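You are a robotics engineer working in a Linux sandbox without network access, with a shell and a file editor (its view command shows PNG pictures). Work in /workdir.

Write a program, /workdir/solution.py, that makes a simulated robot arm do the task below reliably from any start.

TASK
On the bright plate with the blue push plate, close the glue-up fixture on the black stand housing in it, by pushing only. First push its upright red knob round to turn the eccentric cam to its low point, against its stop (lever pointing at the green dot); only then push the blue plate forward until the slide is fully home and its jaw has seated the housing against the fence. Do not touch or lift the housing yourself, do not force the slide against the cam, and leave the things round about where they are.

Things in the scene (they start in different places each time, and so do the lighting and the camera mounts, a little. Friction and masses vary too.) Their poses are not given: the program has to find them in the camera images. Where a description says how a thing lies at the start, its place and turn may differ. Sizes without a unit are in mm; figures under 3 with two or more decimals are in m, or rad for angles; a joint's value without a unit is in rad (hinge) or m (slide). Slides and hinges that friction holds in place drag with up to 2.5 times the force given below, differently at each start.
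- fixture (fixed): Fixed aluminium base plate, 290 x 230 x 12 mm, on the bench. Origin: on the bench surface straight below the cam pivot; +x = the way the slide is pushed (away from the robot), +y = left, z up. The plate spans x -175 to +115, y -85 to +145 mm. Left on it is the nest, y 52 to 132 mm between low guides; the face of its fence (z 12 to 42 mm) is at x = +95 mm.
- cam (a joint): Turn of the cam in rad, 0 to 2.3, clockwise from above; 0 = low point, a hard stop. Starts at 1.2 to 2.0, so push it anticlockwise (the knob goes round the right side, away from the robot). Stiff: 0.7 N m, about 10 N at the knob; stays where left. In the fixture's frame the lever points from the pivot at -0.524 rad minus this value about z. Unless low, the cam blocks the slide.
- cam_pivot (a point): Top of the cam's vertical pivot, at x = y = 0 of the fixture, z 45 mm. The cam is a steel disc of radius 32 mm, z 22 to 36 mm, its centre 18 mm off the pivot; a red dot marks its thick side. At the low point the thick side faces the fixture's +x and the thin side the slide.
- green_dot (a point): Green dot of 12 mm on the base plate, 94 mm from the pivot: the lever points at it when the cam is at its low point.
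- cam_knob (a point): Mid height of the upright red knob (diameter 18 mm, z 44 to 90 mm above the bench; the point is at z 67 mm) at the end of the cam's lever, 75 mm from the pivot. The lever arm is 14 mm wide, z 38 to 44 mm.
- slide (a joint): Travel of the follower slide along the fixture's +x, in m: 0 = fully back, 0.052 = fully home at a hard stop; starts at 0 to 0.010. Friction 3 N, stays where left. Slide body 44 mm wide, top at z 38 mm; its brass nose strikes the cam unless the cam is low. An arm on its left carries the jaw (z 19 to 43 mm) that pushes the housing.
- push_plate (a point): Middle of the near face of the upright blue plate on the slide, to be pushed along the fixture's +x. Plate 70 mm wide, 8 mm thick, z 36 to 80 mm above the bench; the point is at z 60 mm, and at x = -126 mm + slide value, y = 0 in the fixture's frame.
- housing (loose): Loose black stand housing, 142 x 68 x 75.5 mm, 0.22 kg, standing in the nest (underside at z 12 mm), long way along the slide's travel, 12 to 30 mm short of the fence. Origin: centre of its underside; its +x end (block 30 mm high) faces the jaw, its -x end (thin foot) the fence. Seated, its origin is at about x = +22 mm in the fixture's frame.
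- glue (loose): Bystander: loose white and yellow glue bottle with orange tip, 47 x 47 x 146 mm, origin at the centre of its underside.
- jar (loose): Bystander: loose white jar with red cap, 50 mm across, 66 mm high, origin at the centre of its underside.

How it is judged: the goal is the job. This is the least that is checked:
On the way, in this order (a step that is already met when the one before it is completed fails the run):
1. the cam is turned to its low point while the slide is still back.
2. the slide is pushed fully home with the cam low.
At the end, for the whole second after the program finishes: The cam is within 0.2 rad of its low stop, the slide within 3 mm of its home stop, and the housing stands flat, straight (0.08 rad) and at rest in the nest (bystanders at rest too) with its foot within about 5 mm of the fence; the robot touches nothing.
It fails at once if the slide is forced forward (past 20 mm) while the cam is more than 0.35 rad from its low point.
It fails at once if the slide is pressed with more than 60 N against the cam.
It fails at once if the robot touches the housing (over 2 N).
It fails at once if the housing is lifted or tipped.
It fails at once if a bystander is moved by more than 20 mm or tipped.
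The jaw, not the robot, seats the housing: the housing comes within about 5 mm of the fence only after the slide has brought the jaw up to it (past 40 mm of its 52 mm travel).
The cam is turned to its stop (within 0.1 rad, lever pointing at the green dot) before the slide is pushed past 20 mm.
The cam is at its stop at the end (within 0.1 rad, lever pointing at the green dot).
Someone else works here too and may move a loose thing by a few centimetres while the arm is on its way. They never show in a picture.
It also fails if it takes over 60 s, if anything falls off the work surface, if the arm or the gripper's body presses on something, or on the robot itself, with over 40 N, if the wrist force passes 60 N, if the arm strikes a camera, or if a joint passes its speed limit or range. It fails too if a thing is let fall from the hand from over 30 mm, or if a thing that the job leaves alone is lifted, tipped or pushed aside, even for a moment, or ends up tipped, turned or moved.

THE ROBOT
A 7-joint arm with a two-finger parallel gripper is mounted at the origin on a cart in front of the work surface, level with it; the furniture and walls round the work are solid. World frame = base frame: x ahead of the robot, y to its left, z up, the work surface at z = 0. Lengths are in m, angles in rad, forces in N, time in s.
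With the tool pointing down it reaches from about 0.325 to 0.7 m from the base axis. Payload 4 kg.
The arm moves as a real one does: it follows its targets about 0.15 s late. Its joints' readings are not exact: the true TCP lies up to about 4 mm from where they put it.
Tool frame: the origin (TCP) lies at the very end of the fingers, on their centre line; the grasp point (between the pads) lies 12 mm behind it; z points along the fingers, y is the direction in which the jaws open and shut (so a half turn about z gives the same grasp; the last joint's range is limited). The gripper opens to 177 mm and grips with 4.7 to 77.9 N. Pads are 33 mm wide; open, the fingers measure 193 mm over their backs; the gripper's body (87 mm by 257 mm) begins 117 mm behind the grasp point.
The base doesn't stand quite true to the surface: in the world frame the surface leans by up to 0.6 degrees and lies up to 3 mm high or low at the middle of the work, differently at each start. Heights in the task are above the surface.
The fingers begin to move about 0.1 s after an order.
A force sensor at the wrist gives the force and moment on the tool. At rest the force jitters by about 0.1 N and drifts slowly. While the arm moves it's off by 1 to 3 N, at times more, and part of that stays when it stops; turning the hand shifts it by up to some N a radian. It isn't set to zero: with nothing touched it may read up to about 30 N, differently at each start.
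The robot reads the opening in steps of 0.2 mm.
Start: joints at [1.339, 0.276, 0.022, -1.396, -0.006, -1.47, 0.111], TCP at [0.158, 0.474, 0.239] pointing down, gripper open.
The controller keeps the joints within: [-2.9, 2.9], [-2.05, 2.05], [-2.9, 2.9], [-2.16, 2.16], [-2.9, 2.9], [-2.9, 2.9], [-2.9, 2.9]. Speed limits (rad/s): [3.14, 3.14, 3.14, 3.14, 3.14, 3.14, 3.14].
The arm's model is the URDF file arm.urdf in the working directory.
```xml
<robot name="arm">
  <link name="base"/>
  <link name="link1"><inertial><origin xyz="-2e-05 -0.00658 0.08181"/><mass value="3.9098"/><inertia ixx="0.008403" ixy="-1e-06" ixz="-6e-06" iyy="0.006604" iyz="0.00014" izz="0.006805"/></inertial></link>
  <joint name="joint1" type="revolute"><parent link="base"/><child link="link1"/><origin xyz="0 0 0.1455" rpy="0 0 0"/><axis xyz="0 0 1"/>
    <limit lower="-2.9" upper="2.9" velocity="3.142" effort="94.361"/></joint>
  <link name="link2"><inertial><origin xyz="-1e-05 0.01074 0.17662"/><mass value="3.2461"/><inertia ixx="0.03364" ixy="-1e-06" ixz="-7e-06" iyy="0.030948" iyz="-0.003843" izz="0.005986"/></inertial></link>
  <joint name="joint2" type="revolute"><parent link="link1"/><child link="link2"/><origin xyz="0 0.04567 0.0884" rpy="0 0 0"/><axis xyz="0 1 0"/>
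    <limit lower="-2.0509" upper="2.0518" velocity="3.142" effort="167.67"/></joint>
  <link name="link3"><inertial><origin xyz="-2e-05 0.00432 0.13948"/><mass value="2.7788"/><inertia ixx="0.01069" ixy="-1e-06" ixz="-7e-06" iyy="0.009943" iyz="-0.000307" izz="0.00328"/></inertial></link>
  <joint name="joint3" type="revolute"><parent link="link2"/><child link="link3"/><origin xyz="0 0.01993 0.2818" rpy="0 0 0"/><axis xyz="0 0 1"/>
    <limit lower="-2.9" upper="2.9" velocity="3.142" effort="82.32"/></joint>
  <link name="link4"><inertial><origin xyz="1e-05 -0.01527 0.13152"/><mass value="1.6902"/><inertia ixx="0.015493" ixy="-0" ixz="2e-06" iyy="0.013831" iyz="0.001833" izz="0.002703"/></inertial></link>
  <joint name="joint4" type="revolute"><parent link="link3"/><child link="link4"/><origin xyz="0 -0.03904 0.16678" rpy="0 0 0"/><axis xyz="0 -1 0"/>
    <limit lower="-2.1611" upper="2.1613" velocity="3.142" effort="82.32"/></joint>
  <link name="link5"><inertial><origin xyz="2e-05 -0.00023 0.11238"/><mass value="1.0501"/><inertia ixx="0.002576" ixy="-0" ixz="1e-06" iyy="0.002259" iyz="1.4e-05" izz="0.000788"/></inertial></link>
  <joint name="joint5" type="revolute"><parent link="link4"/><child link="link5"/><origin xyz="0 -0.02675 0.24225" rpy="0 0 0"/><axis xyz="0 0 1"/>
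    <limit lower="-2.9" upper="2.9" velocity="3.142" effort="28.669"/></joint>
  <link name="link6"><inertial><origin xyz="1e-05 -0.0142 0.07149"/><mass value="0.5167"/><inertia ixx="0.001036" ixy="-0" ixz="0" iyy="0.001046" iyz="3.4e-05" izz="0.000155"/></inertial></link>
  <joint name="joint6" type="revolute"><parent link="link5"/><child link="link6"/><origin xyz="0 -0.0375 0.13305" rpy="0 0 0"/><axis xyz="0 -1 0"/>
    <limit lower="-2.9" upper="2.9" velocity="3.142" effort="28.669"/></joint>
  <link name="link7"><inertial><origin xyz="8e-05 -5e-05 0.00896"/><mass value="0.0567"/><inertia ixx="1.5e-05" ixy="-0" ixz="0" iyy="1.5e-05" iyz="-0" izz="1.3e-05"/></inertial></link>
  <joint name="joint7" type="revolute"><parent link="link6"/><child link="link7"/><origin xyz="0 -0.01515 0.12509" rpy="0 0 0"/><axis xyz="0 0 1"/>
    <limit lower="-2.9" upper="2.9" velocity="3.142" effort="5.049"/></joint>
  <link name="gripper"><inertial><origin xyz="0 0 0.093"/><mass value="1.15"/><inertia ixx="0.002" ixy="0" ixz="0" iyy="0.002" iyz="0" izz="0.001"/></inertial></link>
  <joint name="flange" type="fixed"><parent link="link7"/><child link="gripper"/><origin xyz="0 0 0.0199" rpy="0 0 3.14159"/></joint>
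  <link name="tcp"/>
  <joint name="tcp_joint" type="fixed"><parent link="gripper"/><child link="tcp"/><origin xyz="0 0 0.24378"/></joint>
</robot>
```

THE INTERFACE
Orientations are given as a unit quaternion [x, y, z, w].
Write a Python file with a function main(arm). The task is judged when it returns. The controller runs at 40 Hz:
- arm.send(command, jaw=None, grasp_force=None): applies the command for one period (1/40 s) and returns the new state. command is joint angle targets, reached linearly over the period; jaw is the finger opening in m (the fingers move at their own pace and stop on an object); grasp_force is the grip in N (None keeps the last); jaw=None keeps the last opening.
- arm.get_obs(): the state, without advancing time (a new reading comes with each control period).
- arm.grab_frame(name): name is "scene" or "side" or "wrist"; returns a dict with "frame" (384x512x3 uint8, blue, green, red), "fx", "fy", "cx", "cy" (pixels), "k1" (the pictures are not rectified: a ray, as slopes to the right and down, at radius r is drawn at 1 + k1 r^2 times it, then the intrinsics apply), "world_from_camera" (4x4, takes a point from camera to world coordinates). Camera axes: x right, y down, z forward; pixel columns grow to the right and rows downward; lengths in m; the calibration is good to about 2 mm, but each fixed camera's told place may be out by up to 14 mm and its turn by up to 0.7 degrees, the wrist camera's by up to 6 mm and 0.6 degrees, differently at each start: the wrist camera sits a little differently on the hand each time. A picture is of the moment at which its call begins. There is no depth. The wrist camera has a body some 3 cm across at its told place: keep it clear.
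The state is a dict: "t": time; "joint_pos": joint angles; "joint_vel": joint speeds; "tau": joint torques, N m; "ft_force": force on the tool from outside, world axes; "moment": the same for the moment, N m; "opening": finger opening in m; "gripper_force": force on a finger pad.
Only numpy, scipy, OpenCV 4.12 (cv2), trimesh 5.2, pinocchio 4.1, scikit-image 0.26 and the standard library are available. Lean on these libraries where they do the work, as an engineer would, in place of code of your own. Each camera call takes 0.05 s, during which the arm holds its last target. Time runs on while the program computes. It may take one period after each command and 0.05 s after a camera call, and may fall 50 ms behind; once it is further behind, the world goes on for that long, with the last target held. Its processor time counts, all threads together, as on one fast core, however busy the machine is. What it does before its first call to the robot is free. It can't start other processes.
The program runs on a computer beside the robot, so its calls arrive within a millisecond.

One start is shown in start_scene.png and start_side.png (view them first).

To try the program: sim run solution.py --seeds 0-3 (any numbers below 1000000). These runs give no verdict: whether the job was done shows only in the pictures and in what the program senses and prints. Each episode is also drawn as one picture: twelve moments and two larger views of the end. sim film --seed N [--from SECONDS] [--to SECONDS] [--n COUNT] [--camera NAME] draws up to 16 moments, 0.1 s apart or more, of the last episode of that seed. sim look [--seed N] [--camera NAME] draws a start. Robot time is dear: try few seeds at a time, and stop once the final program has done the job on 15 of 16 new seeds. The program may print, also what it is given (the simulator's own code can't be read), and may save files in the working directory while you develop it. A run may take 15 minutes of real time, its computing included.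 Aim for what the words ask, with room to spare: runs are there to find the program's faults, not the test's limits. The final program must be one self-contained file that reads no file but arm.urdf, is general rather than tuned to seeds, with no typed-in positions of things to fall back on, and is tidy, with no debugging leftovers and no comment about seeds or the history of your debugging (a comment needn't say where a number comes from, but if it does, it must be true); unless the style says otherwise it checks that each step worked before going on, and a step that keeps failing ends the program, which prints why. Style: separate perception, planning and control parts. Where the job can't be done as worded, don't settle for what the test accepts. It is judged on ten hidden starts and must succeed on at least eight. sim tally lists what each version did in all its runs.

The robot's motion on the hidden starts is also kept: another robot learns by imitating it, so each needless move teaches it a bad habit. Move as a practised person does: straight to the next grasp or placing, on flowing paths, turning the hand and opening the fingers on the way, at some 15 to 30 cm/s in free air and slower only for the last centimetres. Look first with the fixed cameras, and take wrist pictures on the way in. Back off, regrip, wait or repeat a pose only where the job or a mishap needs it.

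View /workdir/start_scene.png

View /workdir/start_side.png

```bash
cd /workdir; ls -la; sim --help; cat arm.urdf | head -5; nproc; python -V
```

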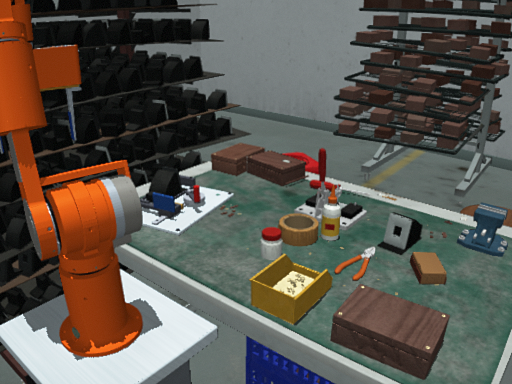

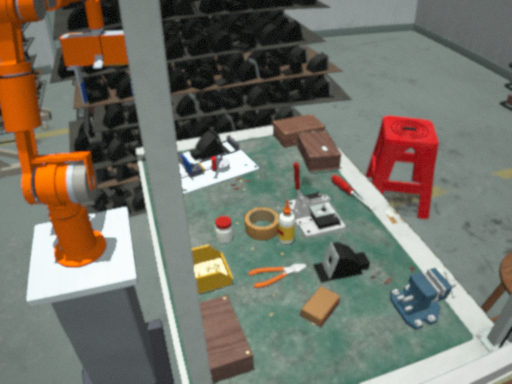

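```text
total 644
drwxr-xr-x  3 agent agent   4096 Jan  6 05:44 .
drwxr-xr-x 23 root  root    4096 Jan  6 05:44 ..
-rw-r--r--  1 agent agent   3474 Jan  1  1970 arm.urdf
drwxr-xr-x  2 agent agent   4096 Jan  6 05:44 pics
-rw-r--r--  1 agent agent 325726 Jan  1  1970 start_scene.png
-rw-r--r--  1 agent agent 313113 Jan  1  1970 start_side.png
usage: sim [-h] {run,look,film,tally} ...

positional arguments:
  {run,look,film,tally}

options:
  -h, --help            show this help message and exit
<robot name="arm">
  <link name="base"/>
  <link name="link1"><inertial><origin xyz="-2e-05 -0.00658 0.08181"/><mass value="3.9098"/><inertia ixx="0.008403" ixy="-1e-06" ixz="-6e-06" iyy="0.006604" iyz="0.00014" izz="0.006805"/></inertial></link>
  <joint name="joint1" type="revolute"><parent link="base"/><child link="link1"/><origin xyz="0 0 0.1455" rpy="0 0 0"/><axis xyz="0 0 1"/>
    <limit lower="-2.9" upper="2.9" velocity="3.142" effort="94.361"/></joint>
4
Python 3.13.15
```

```bash
cd /workdir; for c in run look film tally; do sim $c --help; done; ls pics; sim look --seed 1; sim look --seed 1 --camera wrist
```

```text
usage: sim run [-h] [--seeds SEEDS] [--film] program

positional arguments:
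  program

options:
  -h, --help     show this help message and exit
  --seeds SEEDS
  --film
usage: sim look [-h] [--seed SEED] [--camera CAMERA]

options:
  -h, --help       show this help message and exit
  --seed SEED
  --camera CAMERA
usage: sim film [-h] [--seed SEED] [--from START] [--to STOP] [--n N]
                [--camera CAMERA]

options:
  -h, --help       show this help message and exit
  --seed SEED
  --from START
  --to STOP
  --n N
  --camera CAMERA
usage: sim tally [-h] [program]

positional arguments:
  program

options:
  -h, --help  show this help message and exit
picture: /workdir/pics/look_1.png
picture: /workdir/pics/look_2.png
```

View /workdir/pics/look_1.png

View /workdir/pics/look_2.png

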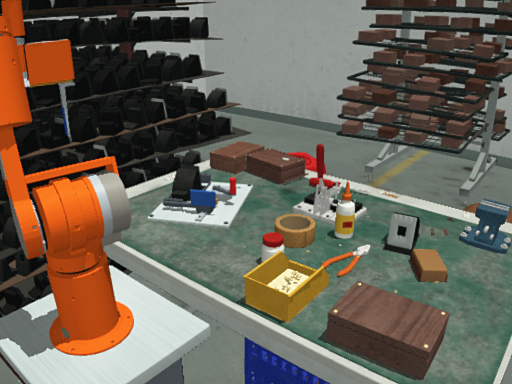

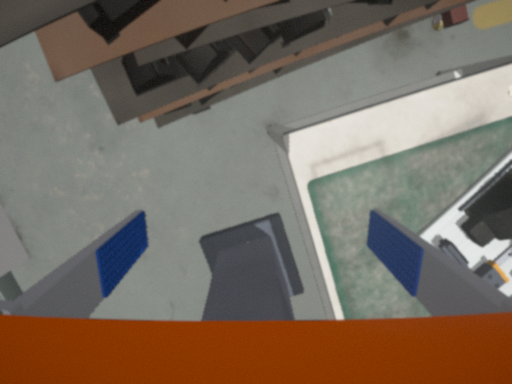

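```bash
cd /workdir; mkdir -p dev data; cat > dev/probe.py <<'E'
import pickle, numpy as np, time
def main(arm):
    o=arm.get_obs(); d={'obs':o}
    for n in ('scene','side','wrist'):
        d[n]=arm.grab_frame(n)
        print(n,{k:(np.round(v,4).tolist()) for k,v in d[n].items() if k!='frame'})
    print(o)
    pickle.dump(d,open('data/probe_%d.pkl'%int(time.time()*1000),'wb'))
E
sim run dev/probe.py --seeds 0-1; ls data pics
for s in 2 3 4 5 6 7; do sim look --seed $s; sim look --seed $s --camera side; done
```

```text
seed 0: ran (1.45 s)
  peaks (forces smoothed over 0.04 s; joint_speed as a share of its limit): {'wrist_N': 0.01, 'joint_speed': 0.0}
  printed:
    scene {'fx': 438.0345, 'fy': 438.0345, 'cx': 259.0297, 'cy': 196.8998, 'k1': -0.1573, 'world_from_camera': [[0.6244, -0.3275, 0.7091, -0.2968], [-0.78, -0.2141, 0.588, -0.6561], [-0.0407, -0.9203, -0.3891, 0.5193], [0.0, 0.0, 0.0, 1.0]]}
    side {'fx': 433.1051, 'fy': 433.1051, 'cx': 252.4828, 'cy': 190.4792, 'k1': -0.1622, 'world_from_camera': [[0.9575, -0.1893, 0.2177, 0.228], [-0.2872, -0.553, 0.7821, -0.9979], [-0.0276, -0.8114, -0.5839, 0.8343], [0.0, 0.0, 0.0, 1.0]]}
    wrist {'fx': 295.5875, 'fy': 295.5875, 'cx': 252.8393, 'cy': 191.4098, 'k1': -0.0677, 'world_from_camera': [[0.9506, -0.3011, -0.0762, 0.1751], [-0.3106, -0.9218, -0.232, 0.5563], [-0.0004, 0.2442, -0.9697, 0.4607], [0.0, 0.0, 0.0, 1.0]]}
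    {'t': 0.0, 'joint_pos': array([ 1.34065028,  0.27572751,  0.02614825, -1.40011715, -0.00612559,
           -1.46769237,  0.11192795]), 'joint_vel': array([-0.00154756, -0.00104017, -0.00139929, -0.00051783,  0.00038226,
            0.00244838,  0.00013142]), 'tau': array([-4.71869730e-02, -2.90023423e+01, -7.65827242e-01,  1.16710956e+01,
           -1.60022036e+00, -2.63130004e-02,  1.49840489e-02]), 'ft_force': array([  5.86036062,  11.46965547, -19.22481588]), 'moment': array([ 0.28632768, -0.35800472, -0.12949323]), 'gripper_force': 0.0, 'opening': 0.17736600000000002}
seed 1: ran (1.45 s)
  peaks (forces smoothed over 0.04 s; joint_speed as a share of its limit): {'wrist_N': 0.19, 'joint_speed': 0.0}
  printed:
    scene {'fx': 438.0345, 'fy': 438.0345, 'cx': 259.0297, 'cy': 196.8998, 'k1': -0.1573, 'world_from_camera': [[0.6332, -0.3121, 0.7083, -0.273], [-0.7739, -0.243, 0.5849, -0.6322], [-0.0104, -0.9185, -0.3954, 0.5222], [0.0, 0.0, 0.0, 1.0]]}
    side {'fx': 433.1051, 'fy': 433.1051, 'cx': 252.4828, 'cy': 190.4792, 'k1': -0.1622, 'world_from_camera': [[0.9619, -0.1835, 0.2028, 0.2529], [-0.2728, -0.5916, 0.7587, -0.9886], [-0.0193, -0.7851, -0.6191, 0.8642], [0.0, 0.0, 0.0, 1.0]]}
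    wrist {'fx': 295.5875, 'fy': 295.5875, 'cx': 252.8393, 'cy': 191.4098, 'k1': -0.0677, 'world_from_camera': [[0.9508, -0.3003, -0.0761, 0.175], [-0.3098, -0.922, -0.2322, 0.5563], [-0.0004, 0.2444, -0.9697, 0.4607], [0.0, 0.0, 0.0, 1.0]]}
    {'t': 0.0, 'joint_pos': array([ 1.34087995,  0.27573839,  0.02611689, -1.4001283 , -0.00611302,
           -1.46781013,  0.11127918]), 'joint_vel': array([-0.00333665, -0.00050911,  0.00017338,  0.00199503,  0.00012151,
            0.00069421,  0.00240969]), 'tau': array([-1.91226504e-01, -2.87153176e+01, -1.05357075e+00,  1.17002817e+01,
           -1.60481996e+00, -1.69148531e-02,  1.43160267e-02]), 'ft_force': array([  1.76494597, -10.78745187,  -4.95341511]), 'moment': array([-0.1181684 ,  0.02428986, -0.12211812]), 'gripper_force': 0.0, 'opening': 0.17736600000000002}
2 run
data:
probe_1799214320779.pkl
probe_1799214322184.pkl

pics:
look_1.png
look_2.png
picture: /workdir/pics/look_3.png
picture: /workdir/pics/look_4.png
picture: /workdir/pics/look_5.png
picture: /workdir/pics/look_6.png
picture: /workdir/pics/look_7.png
picture: /workdir/pics/look_8.png
picture: /workdir/pics/look_9.png
picture: /workdir/pics/look_10.png
picture: /workdir/pics/look_11.png
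picture: /workdir/pics/look_12.png
picture: /workdir/pics/look_13.png
picture: /workdir/pics/look_14.png
```

```bash
cd /workdir; for s in 8 9 10 11 12 13 14 15 16 17; do sim look --seed $s; sim look --seed $s --camera side; done >/dev/null
python -c "
import cv2,numpy as np
for off,name,(x,y) in((3,'a',(90,120)),(4,'b',(120,90))):
    T=[cv2.resize(cv2.imread(f'pics/look_{i}.png')[y:y+140,x:x+190],None,fx=2.5,fy=2.5,interpolation=cv2.INTER_CUBIC) for i in range(off,35,2)]
    cv2.imwrite(f'data/m_{name}.png',np.vstack([np.hstack(T[i:i+4]) for i in range(0,16,4)]))
"
```

View /workdir/data/m_a.png

View /workdir/data/m_b.png

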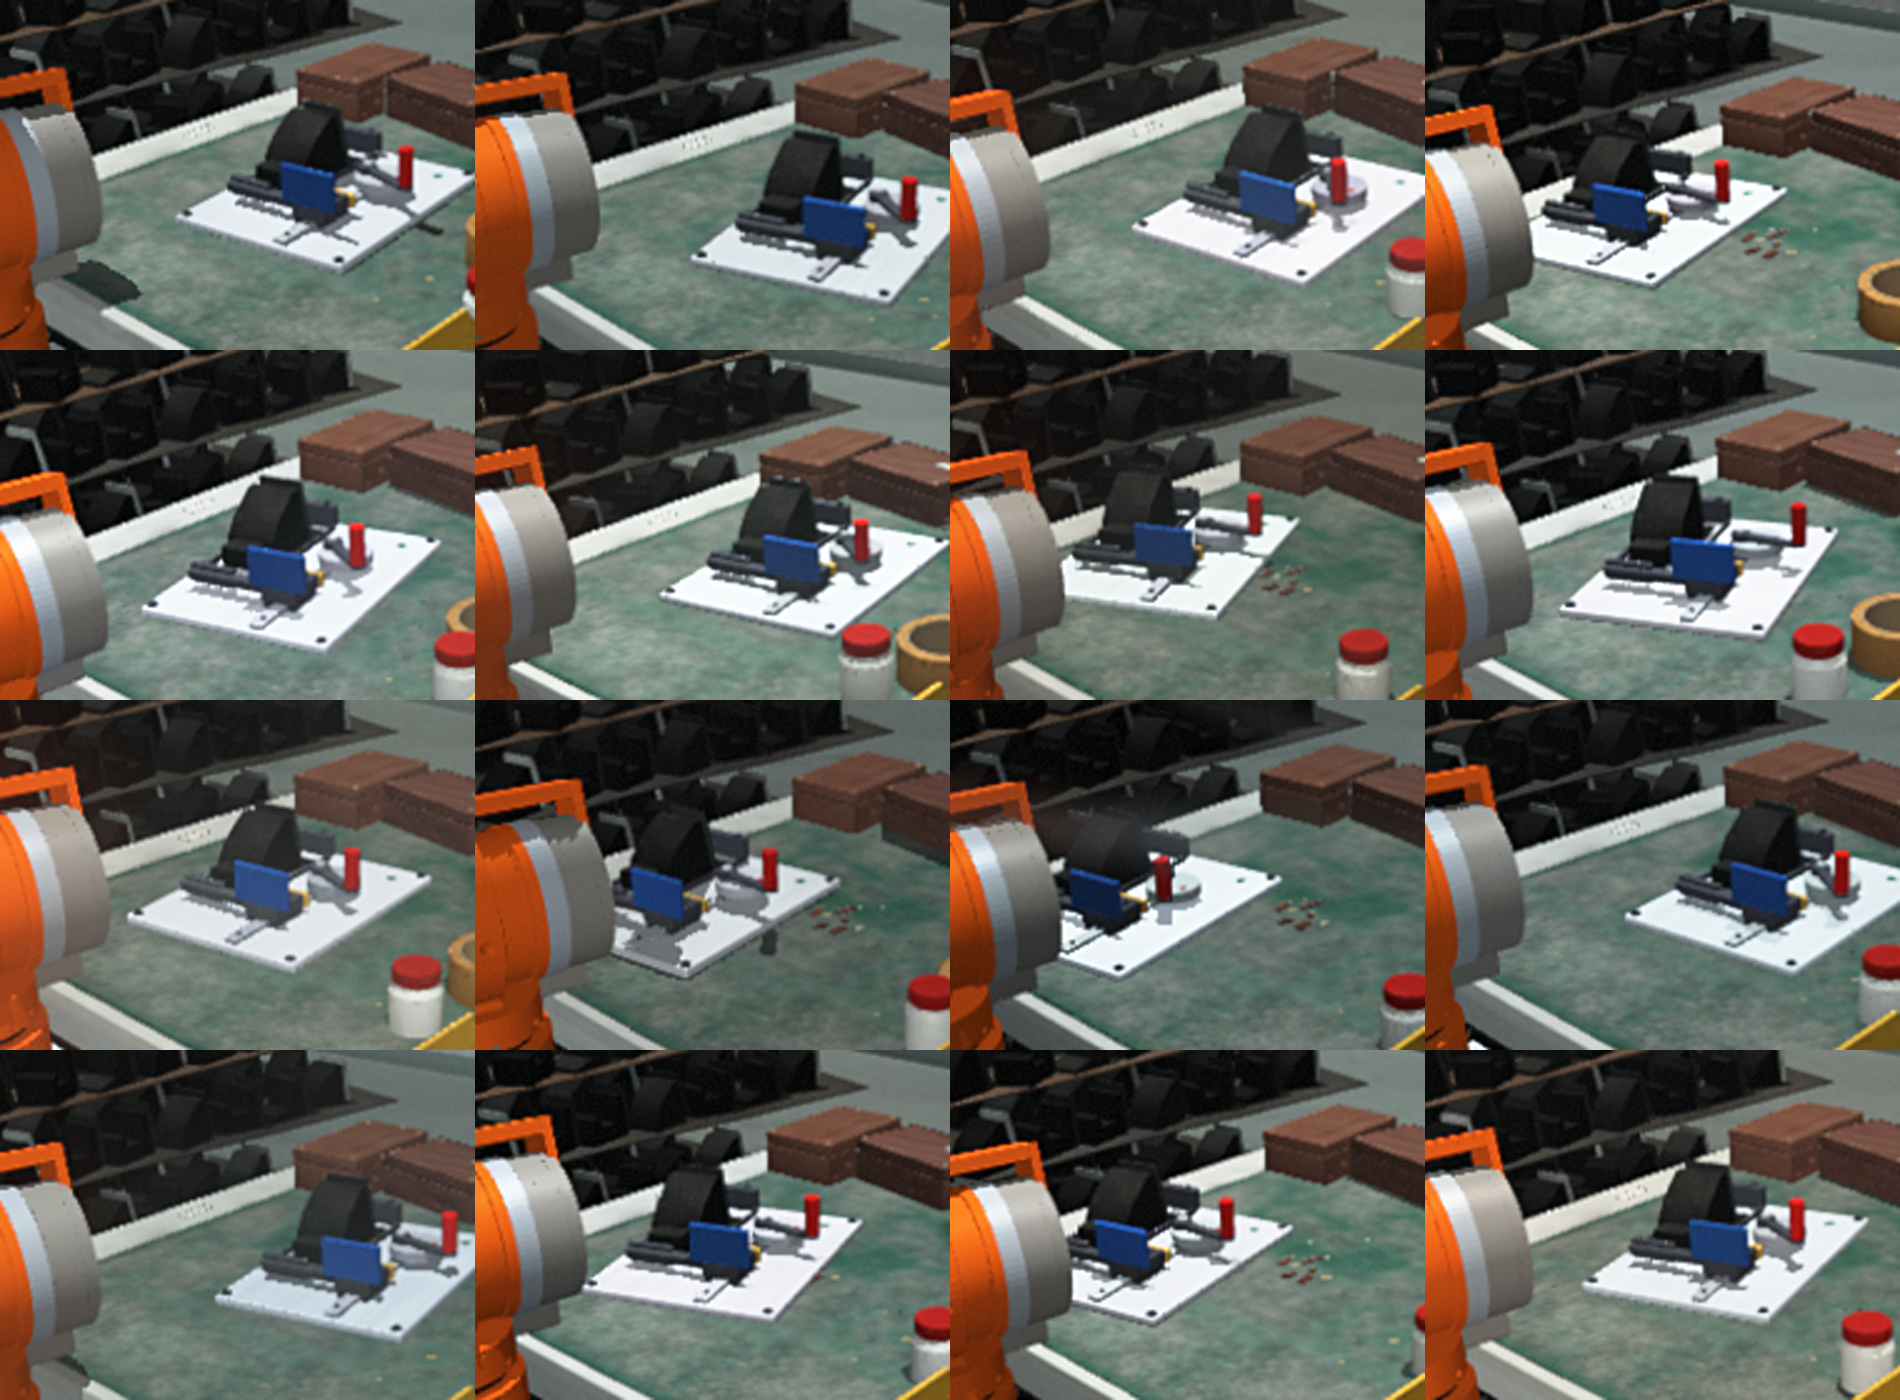

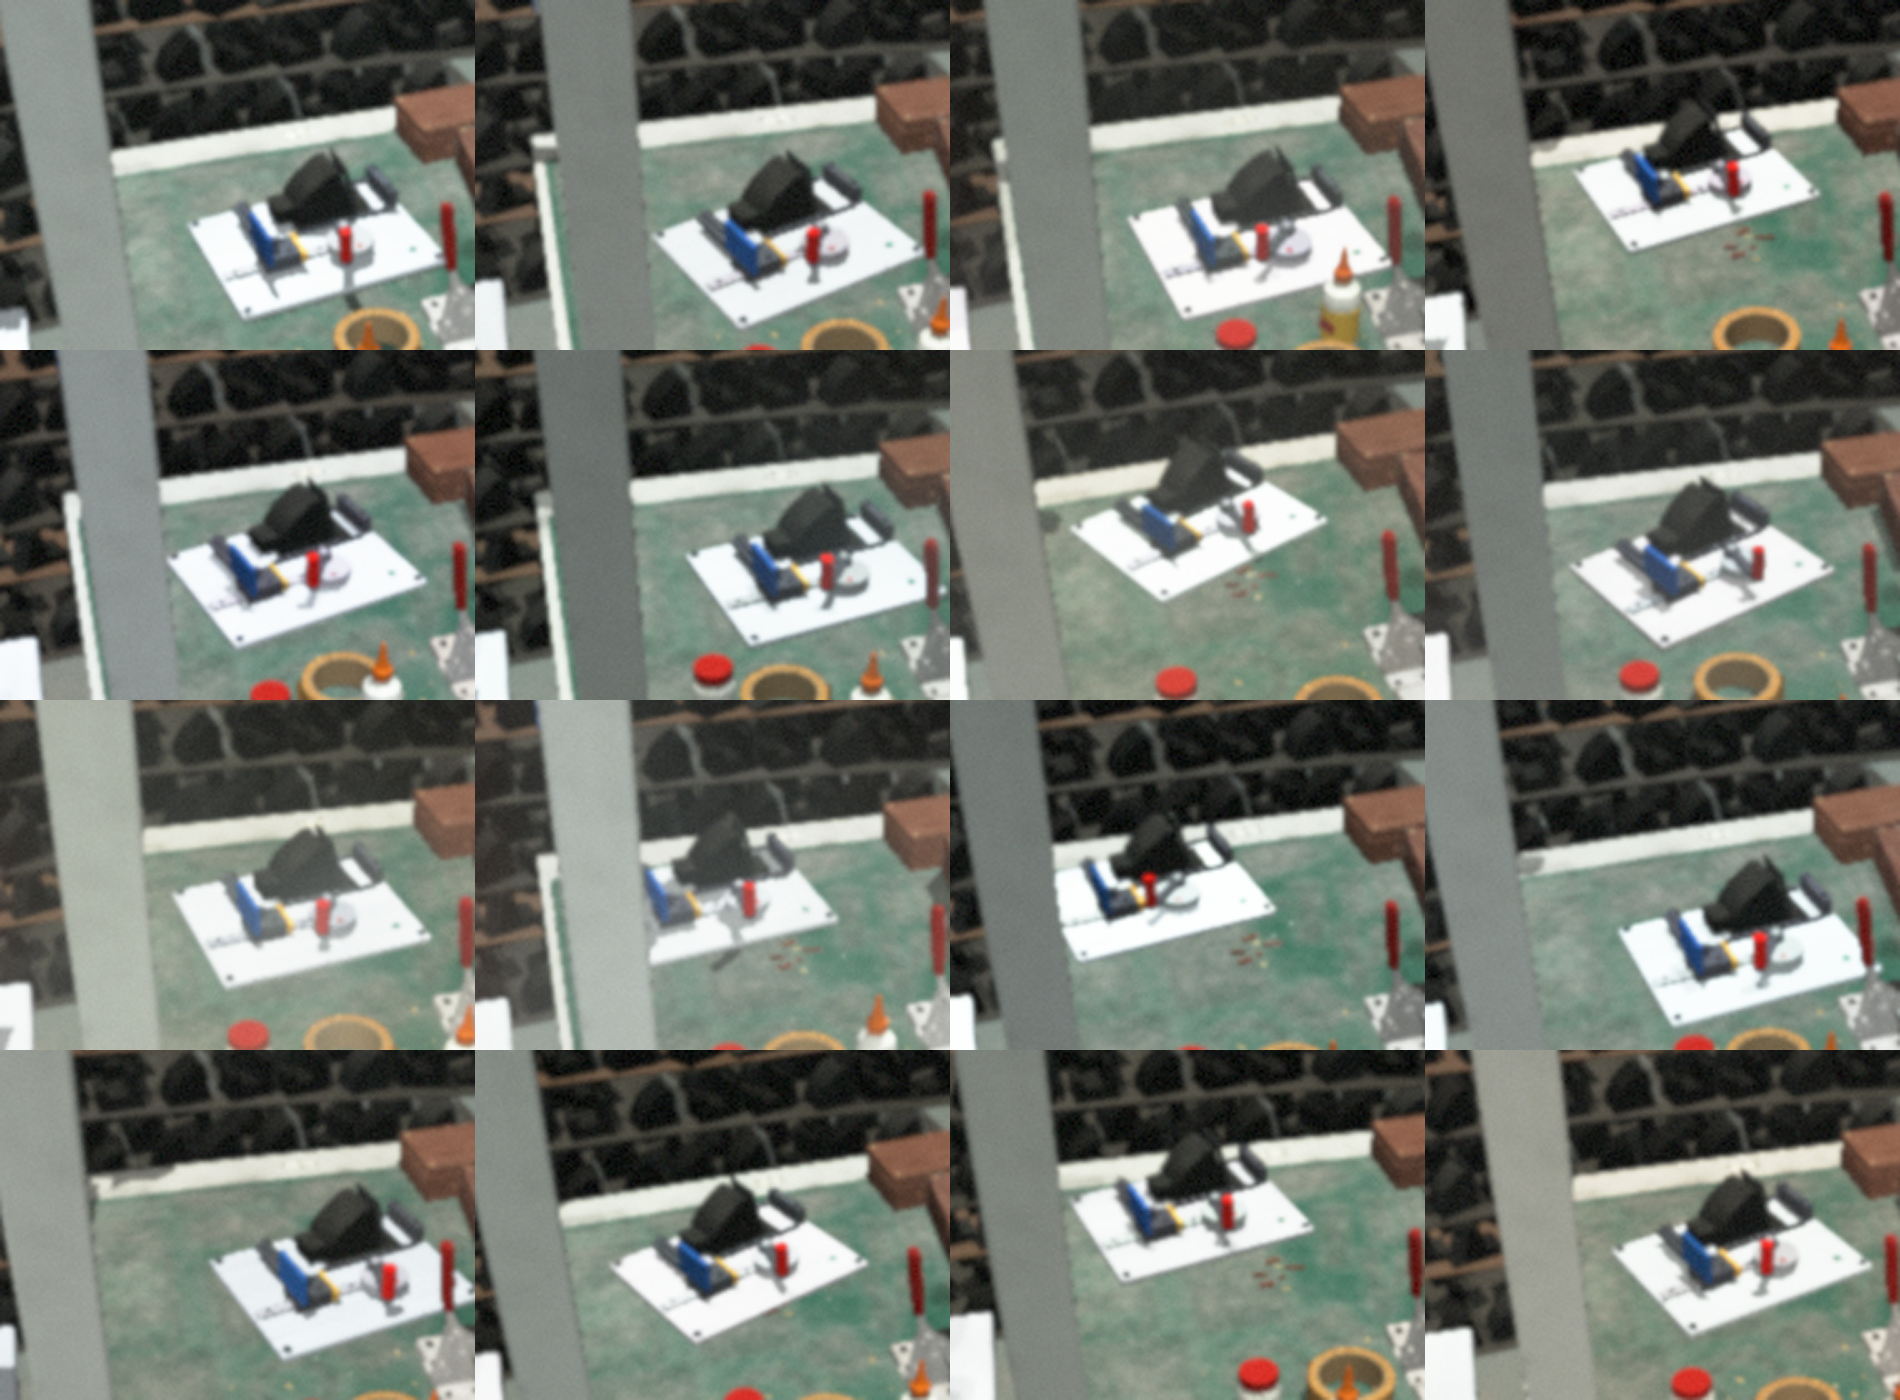

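```bash
cd /workdir; cat > dev/a.py <<'E'
import pickle,glob,cv2,numpy as np,pinocchio as pin
np.set_printoptions(precision=4,suppress=True)
m=pin.buildModelFromUrdf('arm.urdf');da=m.createData()
for k,f in enumerate(sorted(glob.glob('data/probe*'))):
    d=pickle.load(open(f,'rb'))
    pin.framesForwardKinematics(m,da,d['obs']['joint_pos']);T=da.oMf[m.getFrameId('tcp')].homogeneous
    print(T);print(np.linalg.inv(T)@d['wrist']['world_from_camera'])
    out=[]
    for n in('scene','side'):
        c=d[n];xs,ys=np.meshgrid(np.arange(0.1,1.0,.0015),np.arange(.65,-.3,-.0015))
        P=np.stack([xs,ys,0*xs+.012,0*xs+1],-1)@np.linalg.inv(c['world_from_camera']).T
        u=P[...,:2]/P[...,2:3];u=u*(1+c['k1']*(u**2).sum(-1,keepdims=True))
        im=cv2.remap(c['frame'],(u[...,0]*c['fx']+c['cx']).astype('f'),(u[...,1]*c['fy']+c['cy']).astype('f'),cv2.INTER_LINEAR)
        for x in np.arange(.1,1,.1): cv2.line(im,(int((x-.1)/.0015),0),(int((x-.1)/.0015),700),(0,255,255));cv2.putText(im,'%.1f'%x,(int((x-.1)/.0015),12),0,.4,(0,255,255))
        for y in np.arange(-.2,.65,.1): cv2.line(im,(0,int((.65-y)/.0015)),(700,int((.65-y)/.0015)),(0,255,255));cv2.putText(im,'%.1f'%y,(0,int((.65-y)/.0015)),0,.4,(0,255,255))
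        out.append(im)
    cv2.imwrite(f'data/bev{k}.png',np.hstack(out))
cv2.imwrite('data/bev.png',np.vstack([cv2.imread(f'data/bev{k}.png') for k in(0,1)]))
E
python dev/a.py
```

View /workdir/data/bev.png

```text
[[ 0.3102  0.9507 -0.0014  0.155 ]
 [ 0.9507 -0.3102 -0.0017  0.4746]
 [-0.0021 -0.0008 -1.      0.2369]
 [ 0.      0.      0.      1.    ]]
[[ 0.0004 -0.9702 -0.2423  0.0834]
 [ 1.      0.0003  0.0005 -0.0065]
 [-0.0004 -0.2423  0.9702 -0.2239]
 [ 0.      0.      0.      1.    ]]
[[ 0.311   0.9504 -0.0014  0.1551]
 [ 0.9504 -0.311  -0.0016  0.4746]
 [-0.002  -0.0008 -1.      0.2369]
 [ 0.      0.      0.      1.    ]]
[[ 0.0005 -0.9702 -0.2423  0.0834]
 [ 1.      0.0004  0.0005 -0.0066]
 [-0.0004 -0.2423  0.9702 -0.2239]
 [ 0.      0.      0.      1.    ]]
```

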